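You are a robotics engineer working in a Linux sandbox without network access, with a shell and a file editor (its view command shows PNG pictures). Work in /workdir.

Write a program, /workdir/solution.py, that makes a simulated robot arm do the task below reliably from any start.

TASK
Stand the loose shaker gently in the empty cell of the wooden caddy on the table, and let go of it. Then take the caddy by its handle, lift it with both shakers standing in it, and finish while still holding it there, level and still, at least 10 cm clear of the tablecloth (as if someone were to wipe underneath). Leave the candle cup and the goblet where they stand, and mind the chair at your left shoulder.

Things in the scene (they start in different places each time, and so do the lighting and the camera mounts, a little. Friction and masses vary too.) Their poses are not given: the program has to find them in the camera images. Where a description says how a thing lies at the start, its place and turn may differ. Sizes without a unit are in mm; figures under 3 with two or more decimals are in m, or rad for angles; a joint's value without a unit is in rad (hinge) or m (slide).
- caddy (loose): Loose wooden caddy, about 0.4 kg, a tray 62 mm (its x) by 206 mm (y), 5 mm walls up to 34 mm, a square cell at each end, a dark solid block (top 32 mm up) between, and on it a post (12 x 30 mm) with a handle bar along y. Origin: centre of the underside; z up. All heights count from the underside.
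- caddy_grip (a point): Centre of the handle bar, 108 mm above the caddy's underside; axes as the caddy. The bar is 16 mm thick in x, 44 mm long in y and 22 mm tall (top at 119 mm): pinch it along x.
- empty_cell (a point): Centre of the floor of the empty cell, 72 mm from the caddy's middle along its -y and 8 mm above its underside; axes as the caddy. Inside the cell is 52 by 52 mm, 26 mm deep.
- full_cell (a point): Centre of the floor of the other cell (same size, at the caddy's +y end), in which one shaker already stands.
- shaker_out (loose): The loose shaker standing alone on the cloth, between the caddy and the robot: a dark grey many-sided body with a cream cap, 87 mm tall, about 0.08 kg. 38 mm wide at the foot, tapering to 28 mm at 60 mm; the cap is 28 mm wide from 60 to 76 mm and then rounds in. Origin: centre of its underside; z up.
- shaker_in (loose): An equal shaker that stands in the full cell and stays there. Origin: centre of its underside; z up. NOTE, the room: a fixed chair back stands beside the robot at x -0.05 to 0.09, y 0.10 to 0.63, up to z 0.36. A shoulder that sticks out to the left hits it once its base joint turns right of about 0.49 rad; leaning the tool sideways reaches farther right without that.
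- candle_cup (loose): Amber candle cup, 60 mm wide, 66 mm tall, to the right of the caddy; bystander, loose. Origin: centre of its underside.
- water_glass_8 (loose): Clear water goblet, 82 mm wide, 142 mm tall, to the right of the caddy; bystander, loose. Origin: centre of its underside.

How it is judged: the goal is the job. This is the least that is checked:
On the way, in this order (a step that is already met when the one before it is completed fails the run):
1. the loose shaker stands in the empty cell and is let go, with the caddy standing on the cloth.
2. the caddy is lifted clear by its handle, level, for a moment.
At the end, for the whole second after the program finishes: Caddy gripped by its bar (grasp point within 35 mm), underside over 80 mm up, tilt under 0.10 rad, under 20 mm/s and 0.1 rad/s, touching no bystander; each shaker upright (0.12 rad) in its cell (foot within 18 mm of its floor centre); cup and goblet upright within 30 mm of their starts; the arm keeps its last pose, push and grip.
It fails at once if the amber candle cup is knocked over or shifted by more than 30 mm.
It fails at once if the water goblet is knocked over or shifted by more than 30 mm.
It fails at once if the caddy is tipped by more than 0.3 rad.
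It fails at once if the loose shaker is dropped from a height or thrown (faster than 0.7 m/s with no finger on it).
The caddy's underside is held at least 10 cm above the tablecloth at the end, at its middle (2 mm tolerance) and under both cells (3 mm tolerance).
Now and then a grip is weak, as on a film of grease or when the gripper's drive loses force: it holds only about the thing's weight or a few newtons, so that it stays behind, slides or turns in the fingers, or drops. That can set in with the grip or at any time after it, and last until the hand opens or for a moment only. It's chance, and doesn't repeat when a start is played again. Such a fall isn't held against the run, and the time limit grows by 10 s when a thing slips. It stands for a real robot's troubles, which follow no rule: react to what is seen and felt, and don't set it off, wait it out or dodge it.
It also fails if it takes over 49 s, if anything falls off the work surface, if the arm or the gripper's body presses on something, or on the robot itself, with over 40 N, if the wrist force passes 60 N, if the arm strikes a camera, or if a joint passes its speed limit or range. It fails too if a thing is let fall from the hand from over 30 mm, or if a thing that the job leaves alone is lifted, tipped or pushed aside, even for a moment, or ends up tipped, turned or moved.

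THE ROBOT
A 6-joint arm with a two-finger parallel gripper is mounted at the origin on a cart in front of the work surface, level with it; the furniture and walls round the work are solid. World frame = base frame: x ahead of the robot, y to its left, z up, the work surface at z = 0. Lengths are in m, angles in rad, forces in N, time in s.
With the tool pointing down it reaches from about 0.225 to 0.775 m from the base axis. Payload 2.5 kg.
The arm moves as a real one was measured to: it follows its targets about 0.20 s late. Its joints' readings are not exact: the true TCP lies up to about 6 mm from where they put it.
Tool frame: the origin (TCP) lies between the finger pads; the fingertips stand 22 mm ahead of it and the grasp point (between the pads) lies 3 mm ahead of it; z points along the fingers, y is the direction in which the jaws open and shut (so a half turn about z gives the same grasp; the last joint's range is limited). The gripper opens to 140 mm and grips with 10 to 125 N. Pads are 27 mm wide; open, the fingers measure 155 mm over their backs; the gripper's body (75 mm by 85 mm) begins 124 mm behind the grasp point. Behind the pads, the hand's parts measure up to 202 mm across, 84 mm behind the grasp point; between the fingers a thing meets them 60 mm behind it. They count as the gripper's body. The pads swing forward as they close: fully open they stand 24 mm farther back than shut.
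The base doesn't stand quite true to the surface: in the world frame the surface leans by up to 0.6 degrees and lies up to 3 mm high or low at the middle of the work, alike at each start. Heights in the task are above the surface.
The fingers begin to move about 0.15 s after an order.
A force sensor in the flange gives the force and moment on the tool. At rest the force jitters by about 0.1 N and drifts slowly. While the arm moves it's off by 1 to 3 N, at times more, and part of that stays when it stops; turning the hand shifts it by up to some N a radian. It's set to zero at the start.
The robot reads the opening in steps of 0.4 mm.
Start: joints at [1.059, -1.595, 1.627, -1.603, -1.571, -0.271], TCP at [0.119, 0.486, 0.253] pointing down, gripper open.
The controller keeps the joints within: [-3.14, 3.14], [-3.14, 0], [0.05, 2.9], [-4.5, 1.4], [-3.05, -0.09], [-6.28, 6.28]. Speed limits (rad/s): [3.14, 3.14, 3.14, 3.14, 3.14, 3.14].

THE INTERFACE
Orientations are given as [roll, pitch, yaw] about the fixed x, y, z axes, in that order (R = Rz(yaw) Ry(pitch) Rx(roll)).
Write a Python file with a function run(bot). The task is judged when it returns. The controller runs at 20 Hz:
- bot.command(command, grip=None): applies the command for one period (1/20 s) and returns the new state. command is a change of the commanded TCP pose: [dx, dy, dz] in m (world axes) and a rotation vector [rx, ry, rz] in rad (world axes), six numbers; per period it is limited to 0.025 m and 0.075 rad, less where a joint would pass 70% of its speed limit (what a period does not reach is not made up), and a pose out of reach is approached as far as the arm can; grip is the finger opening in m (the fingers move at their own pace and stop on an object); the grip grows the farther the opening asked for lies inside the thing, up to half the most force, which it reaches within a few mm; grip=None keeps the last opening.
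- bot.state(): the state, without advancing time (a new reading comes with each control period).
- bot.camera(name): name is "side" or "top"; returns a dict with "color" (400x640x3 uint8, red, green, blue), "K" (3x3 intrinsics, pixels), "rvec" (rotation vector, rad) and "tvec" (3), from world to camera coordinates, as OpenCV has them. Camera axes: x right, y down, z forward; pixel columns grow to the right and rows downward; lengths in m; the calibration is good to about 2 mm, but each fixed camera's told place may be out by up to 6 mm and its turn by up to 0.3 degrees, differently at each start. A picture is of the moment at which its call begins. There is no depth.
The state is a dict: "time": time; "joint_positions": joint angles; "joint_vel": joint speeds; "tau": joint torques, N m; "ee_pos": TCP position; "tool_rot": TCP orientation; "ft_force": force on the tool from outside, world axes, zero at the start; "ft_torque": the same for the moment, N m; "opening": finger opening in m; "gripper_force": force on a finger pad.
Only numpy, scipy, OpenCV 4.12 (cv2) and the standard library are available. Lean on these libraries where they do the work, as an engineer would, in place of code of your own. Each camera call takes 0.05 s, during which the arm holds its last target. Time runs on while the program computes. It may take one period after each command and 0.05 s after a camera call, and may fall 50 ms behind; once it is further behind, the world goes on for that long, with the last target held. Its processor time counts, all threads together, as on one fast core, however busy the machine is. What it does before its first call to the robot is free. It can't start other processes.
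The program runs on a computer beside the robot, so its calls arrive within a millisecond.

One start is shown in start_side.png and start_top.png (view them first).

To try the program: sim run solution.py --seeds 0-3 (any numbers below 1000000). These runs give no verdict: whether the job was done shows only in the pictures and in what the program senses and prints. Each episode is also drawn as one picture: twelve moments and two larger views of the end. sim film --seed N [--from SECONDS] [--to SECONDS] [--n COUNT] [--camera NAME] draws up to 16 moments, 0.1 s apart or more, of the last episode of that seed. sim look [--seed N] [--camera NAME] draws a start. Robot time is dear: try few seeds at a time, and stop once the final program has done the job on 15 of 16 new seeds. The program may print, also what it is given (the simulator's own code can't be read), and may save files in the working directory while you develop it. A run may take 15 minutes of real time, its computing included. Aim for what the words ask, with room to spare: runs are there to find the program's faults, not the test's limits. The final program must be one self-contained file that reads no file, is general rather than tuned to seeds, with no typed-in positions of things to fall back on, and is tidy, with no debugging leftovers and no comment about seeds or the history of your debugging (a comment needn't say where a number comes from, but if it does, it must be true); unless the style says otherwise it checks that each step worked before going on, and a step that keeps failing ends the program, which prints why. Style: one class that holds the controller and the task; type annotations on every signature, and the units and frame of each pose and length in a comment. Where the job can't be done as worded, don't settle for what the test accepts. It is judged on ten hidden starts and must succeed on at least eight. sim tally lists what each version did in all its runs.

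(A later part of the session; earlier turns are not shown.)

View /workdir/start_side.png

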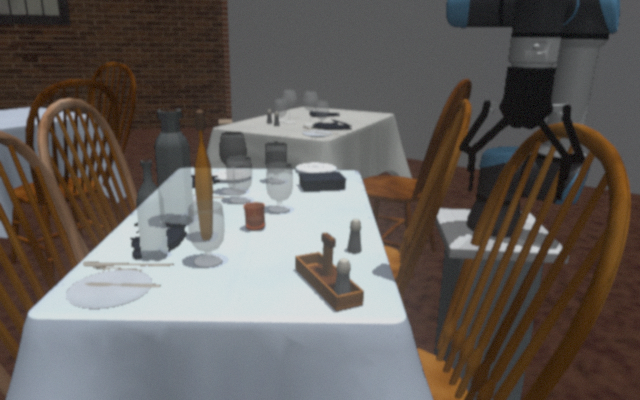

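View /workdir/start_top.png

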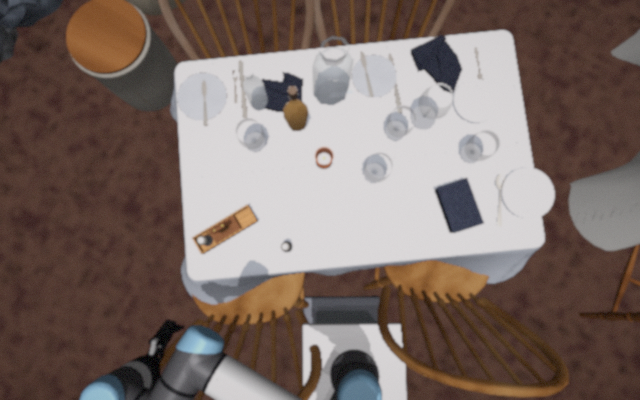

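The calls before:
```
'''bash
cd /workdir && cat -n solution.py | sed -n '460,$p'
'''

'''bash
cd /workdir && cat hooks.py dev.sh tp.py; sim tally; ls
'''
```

```text
   460	                        150 * np.maximum(0.018 - room, 0) + 8 * np.maximum(0.03 - margin[ok], 0), np.inf)
   461	    return cost
   462	
   463	
   464	def plan_lift(caddy: Pose, bystanders: Array, spare: float) -> Optional[Pose]:
   465	    """Tool pose (world) for the final pinch, square across the middle of the bar, if in reach."""
   466	    local, cost = pinches_across((0,), 0.0, (0.028, 0.022, 0.016))
   467	    poses = compose(caddy, local)
   468	    shakers = [post(caddy[0] + caddy[1] @ cell, 0.018, 0.087) for cell in (EMPTY_CELL, FULL_CELL)]
   469	    cost = cost + hand_cost(poses, BAR_WIDTH + JAW_ROOM, np.vstack([bystanders, *shakers]), spare)
   470	    best = cost.argmin()
   471	    return (poses[0][best], poses[1][best]) if np.isfinite(cost[best]) else None
   472	
   473	
   474	def pick_tilts(foot: Array, spare: float) -> Array:
   475	    """The tilts (rad) at which a shaker at foot (m, world) is in reach, with spare (m) room."""
   476	    tilt, yaw = combinations(CAP_TILTS, CAP_YAWS)
   477	    tcp, rot = cap_grasps(tilt, yaw, np.full_like(tilt, CAP_LEVELS[-1]))
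   478	    return np.unique(tilt[chair_margin(foot + tcp, rot) > CHAIR_GAP + 4 * spare])
   479	
   480	
   481	def plan_transfer(foot: Array, goal: Array, obstacles: Array, spare: float) -> Optional[list[Pose]]:
   482	    """Tool poses (world) that take a standing shaker from foot to goal (m, world): grasp, above
   483	    it, above the goal, release.  The lean is kept, so that the shaker stays upright."""
   484	    tilts, yaws = CAP_TILTS, CAP_YAWS
   485	    for level in CAP_LEVELS:
   486	        tilt, yaw = combinations(tilts, yaws)
   487	        tcp, rot = cap_grasps(tilt, yaw, np.full_like(tilt, level))
   488	        place = hand_cost((goal + tcp, rot), CAP_WIDTH + RELEASE_ROOM, obstacles, spare)
   489	        if not np.isfinite(place).any():
   490	            continue
   491	        pick = hand_cost((foot + tcp, rot), CAP_WIDTH + JAW_ROOM, obstacles)
   492	        cost = ((pick + 0.5 * abs(tilt - 0.5) + 0.1 * abs(yaw - 1.2)).reshape(len(tilts), -1, 1)
   493	                + place.reshape(len(tilts), 1, -1) + 0.4 * abs(yaws[:, None] - yaws))
   494	        for index in np.argsort(cost, axis=None)[:min(6, np.isfinite(cost).sum())]:
   495	            row, first, last = np.unravel_index(index, cost.shape)
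   496	            i, j = row * len(yaws) + first, row * len(yaws) + last
   497	            for height in (0.05, 0.09, 0.13):
   498	                z = min(foot[2], goal[2]) + height
   499	                way = [(foot + tcp[i], rot[i]), (np.r_[foot[:2], z] + tcp[i], rot[i]),
   500	                       (np.r_[goal[:2], z] + tcp[j], rot[j]), (goal + tcp[j], rot[j])]
   501	                hands = between(way[1], way[2], np.linspace(0, 1, 12))
   502	                shakers = compose(hands, relative(way[0], (foot, np.eye(3))))
   503	                if (np.isfinite(hand_cost(hands, CAP_WIDTH, obstacles)).all()
   504	                        and clearance(shakers, SHAKER_SPHERES, obstacles).min() > MIN_CLEARANCE):
   505	                    return way
   506	    return None
   507	
   508	
   509	def plan_placing(caddy: Pose, shaker: Array, bystanders: Array, spare: float) -> Optional[list[Pose]]:
   510	    """The transfer of the shaker (foot in m, world) into the empty cell, if in reach."""
   511	    return plan_transfer(shaker, caddy[0] + caddy[1] @ EMPTY_CELL,
   512	                         np.vstack([bystanders, caddy_obstacles(caddy)]), spare)
   513	
   514	
   515	def plan_fetch_grip(caddy: Pose, obstacles: Array, stops: Sequence[Pose] = ()) -> Optional[tuple[Span, Pose, Pose]]:
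   516	    """The soundest pinch of the bar that is in reach at caddy and at the stops (world): its span,
   517	    its tool pose (world), and the tool pose in the caddy's frame once the jaws have squared it."""
   518	    best, choice = np.inf, None
   519	    obstacles = np.vstack([obstacles, caddy_obstacles(caddy)[:2]])
   520	    across = pinches_across((0, -8, 8, 16, 24), BALANCE[1], (0.02, 0.014, 0.009, 0.005))
   521	    for (local, cost), width in ((across, BAR_WIDTH), (pinches_along(), BAR_LENGTH)):
   522	        jaws = local[1][..., 1]
   523	        skew = np.arctan2(jaws[:, 1], jaws[:, 0]) * (width == BAR_WIDTH)
   524	        held = compose((BALANCE, turn("z", -skew)), (local[0] - BALANCE, local[1]))
   525	        poses = compose(caddy, local)
   526	        cost = cost + hand_cost(poses, width + JAW_ROOM + 0.01, obstacles)
   527	        for stop in stops:
   528	            cost[chair_margin(*compose(stop, held)) < CHAIR_GAP] = np.inf
   529	        i = cost.argmin()
   530	        if cost[i] < best:
   531	            widest = width + 0.05 * abs(skew[i]) - 0.011 * jaws[i, 2]
   532	            best, choice = cost[i], ((width, widest), (poses[0][i], poses[1][i]), (held[0][i], held[1][i]))
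   533	    return choice
   534	
   535	
   536	def on_table(caddy: Pose) -> Array:
   537	    """Whether the caddy stands wholly on the table at these poses (world)."""
   538	    outline = caddy[0][..., None, :] + TRAY_SPHERES[:, :3] @ np.swapaxes(caddy[1], -1, -2)
   539	    return (outline[..., 0].min(-1) > TABLE_FRONT) & (outline[..., 1].max(-1) < TABLE_LEFT)
   540	
   541	
   542	def clear_way(start: Pose, goal: Pose, held: Pose, obstacles: Array) -> Optional[list[Pose]]:
   543	    """Caddy poses (world) that lead past the obstacles from start to goal, straight or with one
   544	    bend, with the tool at held (caddy frame)."""
   545	    least = np.clip(clearance(start, TRAY_SPHERES, obstacles) - 0.002, 0.002, 0.01)
   546	
   547	    def is_clear(first: Pose, last: Pose) -> bool:
   548	        way = between(first, last, np.linspace(0, 1, 14)[1:])
   549	        return bool(clearance(way, TRAY_SPHERES, obstacles).min() > least and np.isfinite(
   550	            hand_cost(raised(compose(way, held), SKIM_HEIGHT), BAR_LENGTH, obstacles)).all())
   551	
   552	    if is_clear(start, goal):
   553	        return [goal]
   554	    for dx, dy, rot in itertools.product((0.0, 0.03), (0.03, 0.06, 0.075), (start[1], goal[1])):
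   555	        via = (start[0] + goal[0]) / 2 + (dx, dy, 0), rot
   556	        if via[0][1] < TABLE_LEFT - 0.035 and is_clear(start, via) and is_clear(via, goal):
   557	            return [via, goal]
   558	    return None
   559	
   560	
   561	def workplaces(height: float, shaker: Optional[Array], spare: float) -> Pose:
   562	    """Caddy poses (world) on the table, at z = height (m), at which the arm reaches the handle,
   563	    and the empty cell with the loose shaker (foot in m, world) if any, with spare (m) room."""
   564	    x, y, yaw = combinations(np.arange(0.37, 0.47, 0.015), np.arange(0.27, 0.46, 0.015),
   565	                             np.radians(np.arange(-30, 76, 7.5)))
   566	    places, rots = np.c_[x, y, np.full_like(x, height)], turn("z", yaw)
   567	    needs = [pinches_across((0,), 0.0, (0.022,))[0]]
   568	    if shaker is not None:
   569	        tilt, jaw_yaw = combinations(np.r_[pick_tilts(shaker, 0.0), CAP_TILTS[-1]][:5], CAP_YAWS - 0.35)
   570	        tcp, rot = cap_grasps(tilt, jaw_yaw, np.full_like(tilt, CAP_LEVELS[1]))
   571	        free = clearance((EMPTY_CELL + tcp, rot), hand_spheres(CAP_WIDTH + RELEASE_ROOM),
   572	                         caddy_obstacles(ORIGIN)) > MIN_CLEARANCE + spare
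   573	        needs.append((EMPTY_CELL + tcp[free], rot[free]))
   574	    ok = on_table((places, rots))
   575	    for local in needs:
   576	        margin = chair_margin(*compose((places[ok, None], rots[ok, None]), local))
   577	        ok[ok] = (margin > CHAIR_GAP + 4 * spare).any(1)
   578	    return places[ok], rots[ok]
   579	
   580	
   581	def with_shaker(bystanders: Array, shaker: Optional[Array]) -> Array:
   582	    """The obstacles for a moving caddy; shaker is the loose one's foot (m, world), if any."""
   583	    return bystanders if shaker is None else np.vstack([bystanders, post(shaker, 0.019, 0.087)])
   584	
   585	
   586	def way_to_workplace(start: Pose, held: Pose, shaker: Optional[Array], bystanders: Array) -> Optional[list[Pose]]:
   587	    """Caddy poses (world) that lead to a near place where the rest of the job is in reach, with
   588	    the tool at held (caddy frame).  shaker is the loose one's foot (m, world), if any."""
   589	    obstacles = with_shaker(bystanders, shaker)
   590	    for spare in (0.006, 0.003):
   591	        places, rots = workplaces(start[0][2], shaker, spare)
   592	        room = clearance((places, rots), TRAY_SPHERES, obstacles)
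   593	        cost = (np.linalg.norm(places - start[0], axis=1) + 2 * np.maximum(0.035 - room, 0)
   594	                + 0.06 * Rotation.from_matrix(rots @ start[1].T).magnitude()
   595	                + 0.8 * (places + rots @ EMPTY_CELL)[:, 0] + 0.3 * np.maximum(-rots[:, 1, 0], 0))
   596	        ok = np.flatnonzero((room > 0.014) & (chair_margin(*compose((places, rots), held)) > 0.02))
   597	        for i in ok[np.argsort(cost[ok])][:40]:
   598	            goal = places[i], rots[i]
   599	            way = clear_way(start, goal, held, obstacles)
   600	            if way and plan_lift(goal, bystanders, spare) and (
   601	                    shaker is None or plan_placing(goal, shaker, bystanders, spare)):
   602	                return way
   603	    return None
   604	
   605	
   606	def plan_fetch(caddy: Pose, shaker: Optional[Array], bystanders: Array) -> Optional[Fetch]:
   607	    """How to move the caddy (world) to a workplace; shaker is the loose one's foot (m), if any."""
   608	    grip = plan_fetch_grip(caddy, with_shaker(bystanders, shaker))
   609	    if grip is None:
   610	        return None
   611	    span, grasp, held = grip
   612	    way = way_to_workplace(compose(grasp, relative(held, ORIGIN)), held, shaker, bystanders)
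   613	    return way and (span, [grasp] + [compose(pose, held) for pose in way])
   614	
   615	
   616	def slid_by(caddy: Pose, foot: Array) -> Array:
   617	    """The places (m, world) of a shaker at foot as the caddy's -x side pushes it, one for each
   618	    of the caddy's poses (world).  Being round, it moves square to that side."""
   619	    feet = []
   620	    for centre, rot in zip(*caddy):
   621	        foot = foot - max((foot - centre) @ rot[:, 0] + 0.05, 0.0) * rot[:, 0]
   622	        feet.append(foot)
   623	    return np.array(feet)
   624	
   625	
   626	def sweeps(shaker: Array, bystanders: Array) -> Iterator[tuple[Pose, Array]]:
   627	    """Caddy motions (stacks of poses, world) that slide a shaker (foot in m, world) well into
   628	    reach and touch nothing else, each with the place (m) where the shaker ends up."""
   629	    for yaw, along in itertools.product((0.65, 0.8, 0.5, 0.95, 0.35), (0.066, 0.078)):
   630	        behind = shaker + turn("z", yaw) @ (0.061, along, 0.0), turn("z", yaw)
   631	        for pull in (0.015, 0.03, 0.05):
   632	            for angle in (0.3, 0.45, 0.6, 0.75, 0.9):
   633	                swept = behind[0] - turn("z", yaw - angle / 2) @ (pull, 0.005, 0.0), turn("z", yaw - angle)
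   634	                sweep = between(behind, swept, np.linspace(0, 1, 11))
   635	                feet = slid_by(sweep, shaker)
   636	                if pick_tilts(feet[-1], 0.01).size:
   637	                    if (np.linalg.norm(feet - sweep[0], axis=1).max() < 0.108
   638	                            and clearance(sweep, TRAY_SPHERES, bystanders).min() > 0.01
   639	                            and clearance((feet, np.eye(3)), SHAKER_SPHERES, bystanders).min() > 0.015):
   640	                        yield sweep, feet[-1]
   641	                    break
   642	
   643	
   644	def plan_sweep(caddy: Pose, shaker: Array, bystanders: Array) -> Optional[Fetch]:
   645	    """How to carry the caddy (world) behind a shaker (foot in m, world) that is out of reach,
   646	    slide the shaker closer with its side, and go on to a workplace if possible."""
   647	    obstacles = with_shaker(bystanders, shaker)
   648	    for sweep, foot in sweeps(shaker, bystanders):
   649	        stops = list(zip(*sweep))
   650	        clear = compose(stops[-1], (np.array([0.014, 0.055, 0.0]), np.eye(3)))
   651	        grip = plan_fetch_grip(caddy, obstacles, [raised(stop, SKIM_HEIGHT) for stop in stops[::2] + [clear]])
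   652	        if grip is None:
   653	            continue
   654	        span, grasp, held = grip
   655	        way = clear_way(compose(grasp, relative(held, ORIGIN)), stops[0], held, obstacles)
   656	        if way:
   657	            way += [stops[-1], clear] + (way_to_workplace(clear, held, foot + (0.008, 0, 0), bystanders) or [])
   658	            return span, [grasp] + [compose(pose, held) for pose in way]
   659	    return None
   660	
   661	
   662	def plan_tug(caddy: Pose, obstacles: Array) -> Optional[Fetch]:
   663	    """How to catch a caddy (world) that no sound pinch reaches by the corner of its bar, and
   664	    pull it a little closer."""
   665	    local, cost = pinches_at_corner()
   666	    poses = compose(caddy, local)
   667	    cost = cost + hand_cost(poses, BAR_LENGTH + JAW_ROOM, np.vstack([obstacles, caddy_obstacles(caddy)[:2]]))
   668	    for i in np.argsort(cost)[:min(12, np.isfinite(cost).sum())]:
   669	        grasp, jaws = (poses[0][i], poses[1][i]), poses[1][i][:, 1]
   670	        pull = 0.05 * np.cross(UP, jaws)
   671	        skew = heading(local[1][i][:, 1:])
   672	        squared = caddy[0], caddy[1] @ turn("z", skew if skew < 1.05 else 0.0)
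   673	        turning = between(caddy, squared, np.linspace(0, 1, 8))
   674	        if min(clearance((turning[0] + share * pull, turning[1]), TRAY_SPHERES, obstacles).min()
   675	               for share in (0.0, 0.5, 1.0)) > 0.005:
   676	            return (BAR_WIDTH, min(0.022 + 0.026 * skew, 0.047)), [grasp, (grasp[0] + pull, grasp[1])]
   677	    return None
   678	
   679	
   680	def parking_spots(height: float) -> Array:
   681	    """Places (m, world) on the cloth at z = height, clear of the workplaces, the farthest first."""
   682	    spots = grid((TABLE_FRONT + 0.05, 0.46), (0.19, 0.27), 0.035) + height * UP
   683	    return spots[np.argsort(spots[:, 1] + 0.5 * spots[:, 0])]
   684	
   685	
   686	def plan_parking(caddy: Pose, shaker: Array, bystanders: Array) -> Optional[list[Pose]]:
   687	    """A transfer of the shaker (foot in m, world) out of the caddy's way, if there is one."""
   688	    for spot in parking_spots(shaker[2])[:5]:
   689	        way = plan_transfer(shaker, spot, np.vstack([bystanders, caddy_obstacles(caddy)]), 0.003)
   690	        if way and plan_fetch(caddy, spot, bystanders):
   691	            return way
   692	    return None
   693	
   694	
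   695	def plan_stroke(caddy: Pose, lever: Pose) -> Optional[tuple[Pose, Pose]]:
   696	    """First and last tool pose (world) of a stroke with which the held shaker pushes the end of
   697	    the bar, so that the caddy (world) slides lengthwise, through its balance point.  lever is
< truncated lines 239-365 >
...])
   825	        legs = [(raised(goal, height), speed) for height, speed in ((0.045, 0.12), (0.006, 0.035))
   826	                if self.target[0][2] > tcp[2] + height]
   827	        if not legs or self.move(*legs, stop=lambda: self.force()[2] - free > load + 1.0):
   828	            self.move((raised(goal, -0.004), 0.008), stop=lambda: self.force()[2] - free > load)
   829	        return bool(self.target[0][2] - tcp[2] < 0.018)
   830	
   831	    def way_out(self, grasp: Pose) -> tuple[Pose, Pose]:
   832	        """Tool poses (world) backed off from a grasp along the fingers, and above that."""
   833	        back = grasp[0] - 0.045 * grasp[1][:, 2], grasp[1]
   834	        tips = back[0][2] + FINGERTIP * grasp[1][2, 2]
   835	        return back, raised(back, max(self.cloth + TRAVEL_HEIGHT - tips, 0.0))
   836	
   837	    def width(self) -> float:
   838	        """Width (m) of what is between the pads: the opening reads less as the fingers flex."""
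   839	        return self.state["opening"] + FINGER_FLEX * self.state["gripper_force"]
   840	
   841	    def pinch(self, grasp: Pose, span: Span) -> bool:
   842	        """Go to a tool pose (world) and shut the jaws softly on something whose width lies in
   843	        span (m).  Returns whether they hold it firmly."""
   844	        (narrowest, widest), (back, above) = span, self.way_out(grasp)
   845	        self.jaws = widest + JAW_ROOM
   846	        self.move((above, 0.35))
   847	        free = self.force(3)
   848	        if not self.move((back, 0.2), (grasp, 0.08), stop=lambda: np.linalg.norm(self.force() - free) > 12.0):
   849	            return False
   850	        self.wait(0.2)
   851	        for self.jaws in (widest + 0.018, widest + 0.015, widest + 0.012):
   852	            self.step(self.target)
   853	        self.unloaded = self.force(3)[2]
   854	        for self.jaws in np.r_[np.arange(widest + 0.01, narrowest - 0.003, -0.0015), [narrowest - 0.01] * 6]:
   855	            self.step(self.target)
   856	        self.gripped = self.width()
   857	        return narrowest - 0.004 < self.gripped < widest + 0.004 and not self.slipping()
   858	
   859	    def slipping(self) -> bool:
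   860	        """Whether the grip has lost force or changed its width."""
   861	        return self.state["gripper_force"] < 30.0 or abs(self.width() - self.gripped) > 0.003
   862	
   863	    def holding(self) -> bool:
   864	        """Whether the thing is still between the pads, however weakly held."""
   865	        return self.state["opening"] > self.jaws + 0.002
   866	
   867	    def dropped(self) -> bool:
   868	        """Whether the caddy no longer hangs firmly in the jaws."""
   869	        return self.slipping() or self.unloaded - self.force(3)[2] < 1.8
   870	
   871	    def let_go(self, opening: float) -> None:
   872	        """Open the jaws to opening (m), back out and go to the viewpoint."""
   873	        start = self.state["opening"]
   874	        for self.jaws in np.minimum((start, start + 0.002, start + 0.004, start + 0.007, opening), opening):
   875	            self.step(self.target)
   876	        self.wait(0.2)
   877	        back, above = self.way_out(self.target)
   878	        self.move((back, 0.1), (above, 0.25), ((VIEWPOINT, leaning(0.5, 1.3)), 0.35))
   879	        self.settle()
   880	
   881	    # ---- looking
   882	
   883	    def views(self) -> list[View]:
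   884	        """Fresh side and top views."""
   885	        return [make_view(self.bot.camera(name), shift) for name, shift in zip(("side", "top"), self.shifts)]
   886	
   887	    def calibrate(self, views: list[View]) -> None:
   888	        """Show the shut fingers to both cameras where the views have bare cloth behind them,
   889	        and shift each camera's projection onto them."""
   890	        rot = leaning(0.65, 1.1)
   891	        tips = grid((0.38, 0.51), (0.28, 0.5), 0.01) + TRAVEL_HEIGHT * UP
   892	        bare = np.ones(len(tips))
   893	        for view in views:
   894	            darkest = cv2.erode(view["image"][..., 0], np.ones((21, 21), np.uint8))
   895	            cols, rows = project(view, tips - 0.008 * rot[:, 2]).round().astype(int).T
   896	            bare = np.minimum(bare, darkest[rows, cols])
   897	        scores = np.minimum(bare, 0.75) - np.linalg.norm(tips[:, :2] - (0.44, 0.36), axis=1)
   898	        self.jaws = 0.0
   899	        for tip in peaks(tips, scores, 3, -1.0):
   900	            self.move(((tip - FINGERTIP * rot[:, 2], rot), 0.4))
   901	            self.settle()
   902	            matches = [match_fingers(view, self.measured()) for view in self.views()]
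   903	            if all(score > 150 and abs(shift).max() < 8 for shift, score in matches):
   904	                self.shifts = [shift for shift, _ in matches]
   905	                for view, shift in zip(views, self.shifts):
   906	                    view["shift"] = shift
   907	                return
   908	        raise RuntimeError("the cameras do not find the fingers")
   909	
   910	    def survey(self, views: list[View], yaws: Array) -> tuple[Pose, Optional[Array]]:
   911	        """The caddy's pose and the loose shaker's foot (m), world; None for a shaker that stands
   912	        in the empty cell.  yaws (rad) are the caddy's possible headings."""
   913	        caddy = find_caddy(views, yaws)
   914	        self.cloth = caddy[0][2]
   915	        if stands_in(views, caddy, EMPTY_CELL):
   916	            if not stands_in(views, caddy, FULL_CELL):
   917	                raise RuntimeError("the other shaker no longer stands in its cell")
   918	            return caddy, None
   919	        shaker = find_shaker(views, caddy)
   920	        if shaker is None:
   921	            raise RuntimeError("the loose shaker stands neither on the cloth nor in its cell")
   922	        return caddy, shaker
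   923	
   924	    def hangs_well(self, caddy: Pose) -> bool:
   925	        """Whether two looks from the side show the loaded caddy level and still at about this
   926	        pose (world)."""
   927	        loaded = CADDY + placed(SHAKER, EMPTY_CELL)
   928	
   929	        def model(x: Array) -> Parts:
   930	            rot = caddy[1] @ turn("x", x[1])
   931	            return placed(loaded, caddy[0] + caddy[1] @ BAR + x[0] * UP - rot @ BAR, rot)
   932	        first, _ = fit(self.views()[:1], model, np.zeros(2), (0.008, 0.04), [])
   933	        self.wait(0.15)
   934	        (rise, tilt), gains = fit(self.views()[:1], model, first, (0.003, 0.02), [])
   935	        return bool(gains[0] > 800 and rise > -0.018 and abs(tilt) < 0.06
   936	                    and abs(rise - first[0]) < 0.002 and abs(tilt - first[1]) < 0.03)
   937	
   938	    # ---- the steps; each returns whether it worked
   939	
   940	    def transfer(self, way: list[Pose], caddy: Pose) -> bool:
   941	        """Take the shaker along a way of tool poses (world), stand it down and let go.  One that
   942	        slips is stood down at once, unless it is over the caddy; one that catches is put back."""
   943	        grasp, lifted, over, release = way
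   944	
   945	        def can_stand() -> bool:
   946	            tcp, rot = self.measured()
   947	            below = np.r_[tcp[:2], grasp[0][2]][None], rot[None]
   948	            return bool(np.linalg.norm(below[0] - grasp[0]) < 0.003
   949	                        or not near_tray(caddy, tcp + FINGERTIP * rot[:, 2], 0.028)
   950	                        and np.isfinite(hand_cost(below, CAP_WIDTH + RELEASE_ROOM, caddy_obstacles(caddy)))[0])
   951	
   952	        done = self.pinch(grasp, (CAP_WIDTH, CAP_WIDTH))
   953	        if done:
   954	            done = self.move((lifted, 0.09), (over, 0.14),
   955	                             stop=lambda: self.slipping() and (not self.holding() or can_stand()))
   956	            if done:
   957	                done = self.stand_down(release[0], SHAKER_TOUCH)
   958	                if not done:
   959	                    self.move((over, 0.09), (lifted, 0.14))
   960	            if not done and self.holding():
   961	                self.stand_down(np.r_[self.target[0][:2], grasp[0][2]], SHAKER_TOUCH)
   962	        self.let_go(CAP_WIDTH + RELEASE_ROOM)
   963	        return done
   964	
   965	    def fetch(self, span: Span, poses: list[Pose]) -> bool:
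   966	        """Pinch the bar (span in m) at the first tool pose (world), skim the caddy through the
   967	        others, stand it down and let go."""
   968	        grasp, *way = poses
   969	        done = self.pinch(grasp, span)
   970	        if done:
   971	            self.move((raised(grasp, SKIM_HEIGHT), 0.03))
   972	            self.wait(0.2)
   973	            done = not self.dropped() and self.move(*[(raised(pose, SKIM_HEIGHT), 0.08) for pose in way],
   974	                                                    stop=self.dropped)
   975	            if done:
   976	                self.stand_down(way[-1][0], CADDY_TOUCH)
   977	        self.let_go(span[1] + JAW_ROOM)
   978	        return done
   979	
   980	    def nudge(self, caddy: Pose, grasp: Pose, lever: Pose, release: Pose) -> bool:
   981	        """Pick up the shaker, push the caddy closer with it stroke by stroke, stand it down and
   982	        let go.  The poses (world) are those of plan_nudge."""
   983	        done = self.pinch(grasp, (CAP_WIDTH, CAP_WIDTH))
   984	        if done:
   985	            stroke = plan_stroke(caddy, lever)
   986	            done = self.move((raised(grasp, 0.02), 0.1), stop=self.slipping)
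   987	            if not done:
   988	                self.stand_down(grasp[0], SHAKER_TOUCH)
   989	        if done:
   990	            done = self.move((raised(grasp, 0.135), 0.25), (raised(stroke[0], 0.025), 0.25), stop=self.slipping)
   991	            for _ in range(3):
   992	                if not (done and stroke):
   993	                    break
   994	                done = self.move((stroke[0], 0.07), (stroke[1], 0.07), stop=self.slipping)
   995	                self.settle()
   996	                caddy = find_caddy(self.views(), heading(caddy[1]) + np.array([-0.25, 0.0, 0.25]))
   997	                stroke = plan_stroke(caddy, lever) if caddy[0][0] > 0.548 else None
   998	            if self.holding():
   999	                self.move((raised(self.target, 0.025), 0.12), (raised(release, 0.135), 0.25))
  1000	                self.stand_down(release[0], SHAKER_TOUCH)
  1001	        self.let_go(CAP_WIDTH + RELEASE_ROOM)
  1002	        return done
  1003	
  1004	    def lift(self, caddy: Pose, grasp: Pose) -> bool:
  1005	        """Pinch the bar of the caddy (poses in the world) and lift it.  Unless it then hangs
  1006	        high, level and firmly held, stand it down again and let go."""
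  1007	        if self.pinch(grasp, (BAR_WIDTH, BAR_WIDTH)):
  1008	            if self.move((raised(grasp, 0.008), 0.04), (raised(grasp, LIFT_HEIGHT), 0.11), stop=self.slipping):
  1009	                self.settle()
  1010	                if self.hangs_well(raised(caddy, LIFT_HEIGHT)):
  1011	                    self.wait(PERIOD)
  1012	                    if not self.dropped():
  1013	                        return True
  1014	            if self.holding():
  1015	                self.stand_down(grasp[0], CADDY_TOUCH)
  1016	        self.let_go(BAR_WIDTH + JAW_ROOM)
  1017	        return False
  1018	
  1019	    def run(self) -> None:
  1020	        """Look, take the next step that the scene calls for, and look again."""
  1021	        views = self.views()
  1022	        self.calibrate(views)
  1023	        caddy, shaker = self.survey(views, np.radians(np.arange(0, 360, 15)))
  1024	        if shaker is None:
  1025	            raise RuntimeError("there is no loose shaker on the cloth")
  1026	        bystanders = find_bystanders(views[1], caddy, shaker)
  1027	        failures = 0
  1028	        for _ in range(9):
  1029	            grasp = plan_lift(caddy, bystanders, 0.0)
  1030	            if shaker is None and grasp:
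  1031	                if self.lift(caddy, grasp):
  1032	                    print("Done: the caddy is held up with both shakers in it.")
  1033	                    return
  1034	                step, done = "lifting the caddy", False
  1035	            else:
  1036	                step, done = self.prepare(caddy, shaker, bystanders, grasp is not None)
  1037	            if not done:
  1038	                failures += 1
  1039	                if failures == 4:
  1040	                    raise RuntimeError(f"{step} keeps failing")
  1041	                print(f"{step.capitalize()} failed; looking again.")
  1042	            caddy, shaker = self.survey(self.views(), np.radians(np.arange(-45, 106, 15)))
  1043	        raise RuntimeError(f"the job gets no further than {step}")
  1044	
  1045	    def prepare(self, caddy: Pose, shaker: Optional[Array], bystanders: Array, liftable: bool) -> tuple[str, bool]:
  1046	        """Take one step towards a loaded caddy within reach (poses in the world).  Returns the
  1047	        step's name and whether it worked."""
  1048	        obstacles = with_shaker(bystanders, shaker)
  1049	        if plan_fetch_grip(caddy, obstacles) is None:
  1050	            fetch = plan_tug(caddy, obstacles)
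  1051	            if fetch:
  1052	                return "tugging the caddy closer", self.fetch(*fetch)
  1053	            nudge = None if shaker is None or heading(caddy[1]) < 0.1 else plan_nudge(caddy, shaker, bystanders)
  1054	            if nudge:
  1055	                return "nudging the caddy closer", self.nudge(caddy, *nudge)
  1056	            raise RuntimeError("the chair keeps the arm from reaching the caddy's handle")
  1057	        if shaker is not None and pick_tilts(shaker, 0.0).size == 0:
  1058	            fetch = plan_sweep(caddy, shaker, bystanders)
  1059	            if fetch is None:
  1060	                raise RuntimeError("the chair keeps the arm from reaching the loose shaker")
  1061	            return "sliding the shaker closer", self.fetch(*fetch)
  1062	        way = None if shaker is None else plan_placing(caddy, shaker, bystanders, 0.0)
  1063	        fetch = None if way and liftable else plan_fetch(caddy, shaker, bystanders)
  1064	        if fetch:
  1065	            return "moving the caddy closer", self.fetch(*fetch)
  1066	        if way:
  1067	            return "placing the shaker", self.transfer(way, caddy)
  1068	        way = None if shaker is None else plan_parking(caddy, shaker, bystanders)
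  1069	        if way is None:
  1070	            raise RuntimeError("there is no clear way to bring the caddy within reach")
  1071	        return "setting the shaker aside", self.transfer(way, caddy)
  1072	
  1073	
  1074	def run(bot: Any) -> None:
  1075	    """Entry point."""
  1076	    cv2.setNumThreads(1)
  1077	    try:
  1078	        CaddyJob(bot).run()
  1079	    except RuntimeError as reason:
  1080	        print(f"Stopped: {reason}.")
```

```text

# ---- development hooks
import pickle as _pk, os as _os, time as _tm
_Job=CaddyJob
class CaddyJob(_Job):
    def __init__(s,bot):
        s.log=[];s.pics=[];s.tag='';s.name=None
        cam=bot.camera
        class B:
            state=staticmethod(bot.state);command=staticmethod(bot.command)
            @staticmethod
            def camera(n):
                f=cam(n); s.pics.append((s.state['time'],n,f,[x.copy() for x in s.shifts],s.state)); return f
        super().__init__(B)
    def say(s,*a):
        print('%.2f'%s.state['time'],*a,flush=True)
    def save(s):
        if s.name is None: s.name='runs/r%d.pkl'%int(abs(s.pics[1][2]['tvec'][0])*1e8); print('file',s.name)
        _pk.dump((s.log,s.pics),open(s.name,'wb'))
    def step(s,p):
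        super().step(p); st=s.state
        s.log.append((s.tag,st['time'],p[0].tolist(),list(st['ee_pos']),s.jaws,st['opening'],st['gripper_force'],list(st['ft_force']),list(st['ft_torque'])))
np.set_printoptions(precision=4,suppress=True,linewidth=200)
def _wrap(n,fmt):
    f=getattr(_Job,n)
    def g(s,*a,**k):
        old=s.tag;s.tag=n
        r=f(s,*a,**k); s.tag=old
        s.say(n,fmt(s,a,r))
        if n in('survey','let_go','pinch'): s.save()
        return r
    setattr(CaddyJob,n,g)
_wrap('calibrate',lambda s,a,r:(s.shifts,s.target[0]))
_wrap('survey',lambda s,a,r:(r[0][0],round(heading(r[0][1]),3),r[1]))
_wrap('pinch',lambda s,a,r:(r,np.round(np.array(a[1])*1e3),'got %.1f %.0fN'%(s.gripped*1e3,s.state['gripper_force']),'z',a[0][1][:,2].round(2),'F',s.force().round(1)))
_wrap('stand_down',lambda s,a,r:(r,'dz %.1f'%((s.target[0]-a[0])[2]*1e3)))
_wrap('hangs_well',lambda s,a,r:(r,round(s.unloaded-s.force(3)[2],2)))
for _n in('fit','match_fingers'):
    def _mk(f,n):
        def g(*a):
            r=f(*a);(n=='fit' and len(r[0])==2 and r[1][-1]>100) and print('   ',n,r[0],np.round(r[1]));return r
        return g
    globals()[_n]=_mk(globals()[_n],_n)
_fc=find_caddy
def find_caddy(v,y):
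    r=_fc(v,y)
    if len(y)==3: print('    tracked',r[0],round(heading(r[1]),3))
    return r
_run0=_Job.run
def _run(s):
    try: _run0(s)
    finally: s.say('end'); s.save()
CaddyJob.run=_run
cat solution.py hooks.py > dev.py; sim run dev.py --seeds $1 | tee last.txt
python3 - <<'P'
import re,os
for b in re.split(r'(?m)^(?=seed \d+: )',open('last.txt').read()):
    m=re.match(r'seed (\d+).*?file (\S+)',b,re.S)
    if m: os.rename(m[2],f'runs/s{m[1]}.pkl')
P
from solution import *
import pickle,time,collections,sys
cv2.setNumThreads(1)
np.set_printoptions(precision=3,suppress=True)
print(leaning(.7,0.)[:,0])
C=collections.Counter()
class J(CaddyJob):
    def __init__(s): pass
    def fetch(s,w,way):
        held=relative(s.c,way[0]); s.c=compose(way[-1],relative(held,ORIGIN))
        if w[0]==BAR_WIDTH and w[1]<.047:
            j=way[-1][1][:,1]; s.c=(s.c[0],turn('z',np.arctan2(j[1],j[0])))
        s.n=len(way); s.way=way; s.held=held
        return 'w%.0f-%.0f n%d'%(w[0]*1000,w[1]*1e3,len(way))
    def transfer(s,w,c):
        s.sh=compose(w[-1],relative(w[0],(s.sh,np.eye(3))))[0]
        return 'tilt %.0f h %.2f'%(np.degrees(np.arccos(-w[0][1][2,2])),w[1][0][2]-w[0][0][2])
rng=np.random.default_rng(int(sys.argv[1]) if len(sys.argv)>1 else 0)
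for s,c,sh,by in pickle.load(open('data/scenes.pkl','rb')):
    j=J(); e=np.r_[rng.normal(0,.004,2),.003]*(len(sys.argv)>1)+np.array([0,0,.003])*(len(sys.argv)==1); j.c,j.sh=(c[0]+e,c[1]),sh+e; o=[];T=0
    for k in range(5):
        t0=time.time(); l=plan_lift(j.c,by,0) is not None
        if l and j.sh is None: break
        try: r=j.prepare(j.c,j.sh,by,l)
        except RuntimeError as x: o.append(('FAIL '+str(x)[-22:],''));break
        T+=time.time()-t0; o.append(r)
        if r[0].startswith('placing'): j.sh=None
        if r[0].startswith('sliding'):
            cs=[compose(p,relative(j.held,ORIGIN)) for p in j.way]
            i=[i for i in range(len(cs)-1) if np.linalg.norm(cs[i+1][0]-cs[i][0]-cs[i][1]@(.014,.055,0))<.004][0]; j.sh=slid_by(between(cs[i-1],cs[i],np.linspace(0,1,16)),j.sh)[-1]; o[-1]+=(j.sh[:2],)
    key=tuple(x[0].split()[0] for x in o); C[key]+=1
    if T>.8 or key not in(('moving','placing'),('placing',)): print(s,c[0][:2],'%.2f'%heading(c[1]),sh[:2],o,'%.2fs'%T)
print(C)
versions 1-3: 23 runs
version 4, exp2.py: 1 runs, on seeds 5; peak wrist force 2 N, highest fall 0 mm, largest shift of a thing to be left alone 0 mm
version 5, exp2.py: 1 runs, on seeds 5; peak wrist force 1 N, highest fall 0 mm, largest shift of a thing to be left alone 0 mm
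version 6, exp2.py: 1 runs, on seeds 5; peak wrist force 1 N, highest fall 0 mm, largest shift of a thing to be left alone 0 mm
version 7, exp2.py: 2 runs, on seeds 2,13; peak wrist force 1 N, highest fall 0 mm, largest shift of a thing to be left alone 0 mm
version 8, exp1.py: 1 runs, on seeds 5; peak wrist force 1 N, highest fall 0 mm, largest shift of a thing to be left alone 0 mm
version 9, dev.py: 2 runs, on seeds 8,18; peak wrist force 5 N, highest fall 0 mm, largest shift of a thing to be left alone 0 mm
version 10, dev.py: 2 runs, on seeds 8,18; peak wrist force 7 N, highest fall 0 mm, largest shift of a thing to be left alone 0 mm
version 11, dev.py: 6 runs, on seeds 0-1,11,141,151,163; peak wrist force 7 N, highest fall 0 mm, largest shift of a thing to be left alone 0 mm
version 12, dev.py: 4 runs, on seeds 11-13,135; peak wrist force 12 N, highest fall 0 mm, largest shift of a thing to be left alone 0 mm
version 13, dev.py: 4 runs, on seeds 12-13,135,151; peak wrist force 10 N, highest fall 0 mm, largest shift of a thing to be left alone 0 mm
version 14, dev.py: 10 runs, on seeds 200-209; peak wrist force 8 N, highest fall 1 mm, largest shift of a thing to be left alone 0 mm
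version 15, dev.py: 2 runs, on seeds 113,203; peak wrist force 8 N, highest fall 0 mm, largest shift of a thing to be left alone 0 mm
The program as it stands hasn't run.
data
dev.py
dev.sh
dist.py
exp1.py
exp2.py
fam.py
grab.py
hooks.py
kin.py
last.txt
log.txt
looks
pics
pl.py
runs
solution.py
start_side.png
start_top.png
t2.py
t3.py
t4.py
t5.py
tg.py
tp.py
ts.py
tv.py
v.py
v1.py
vis.py
z.png
z2.png
```

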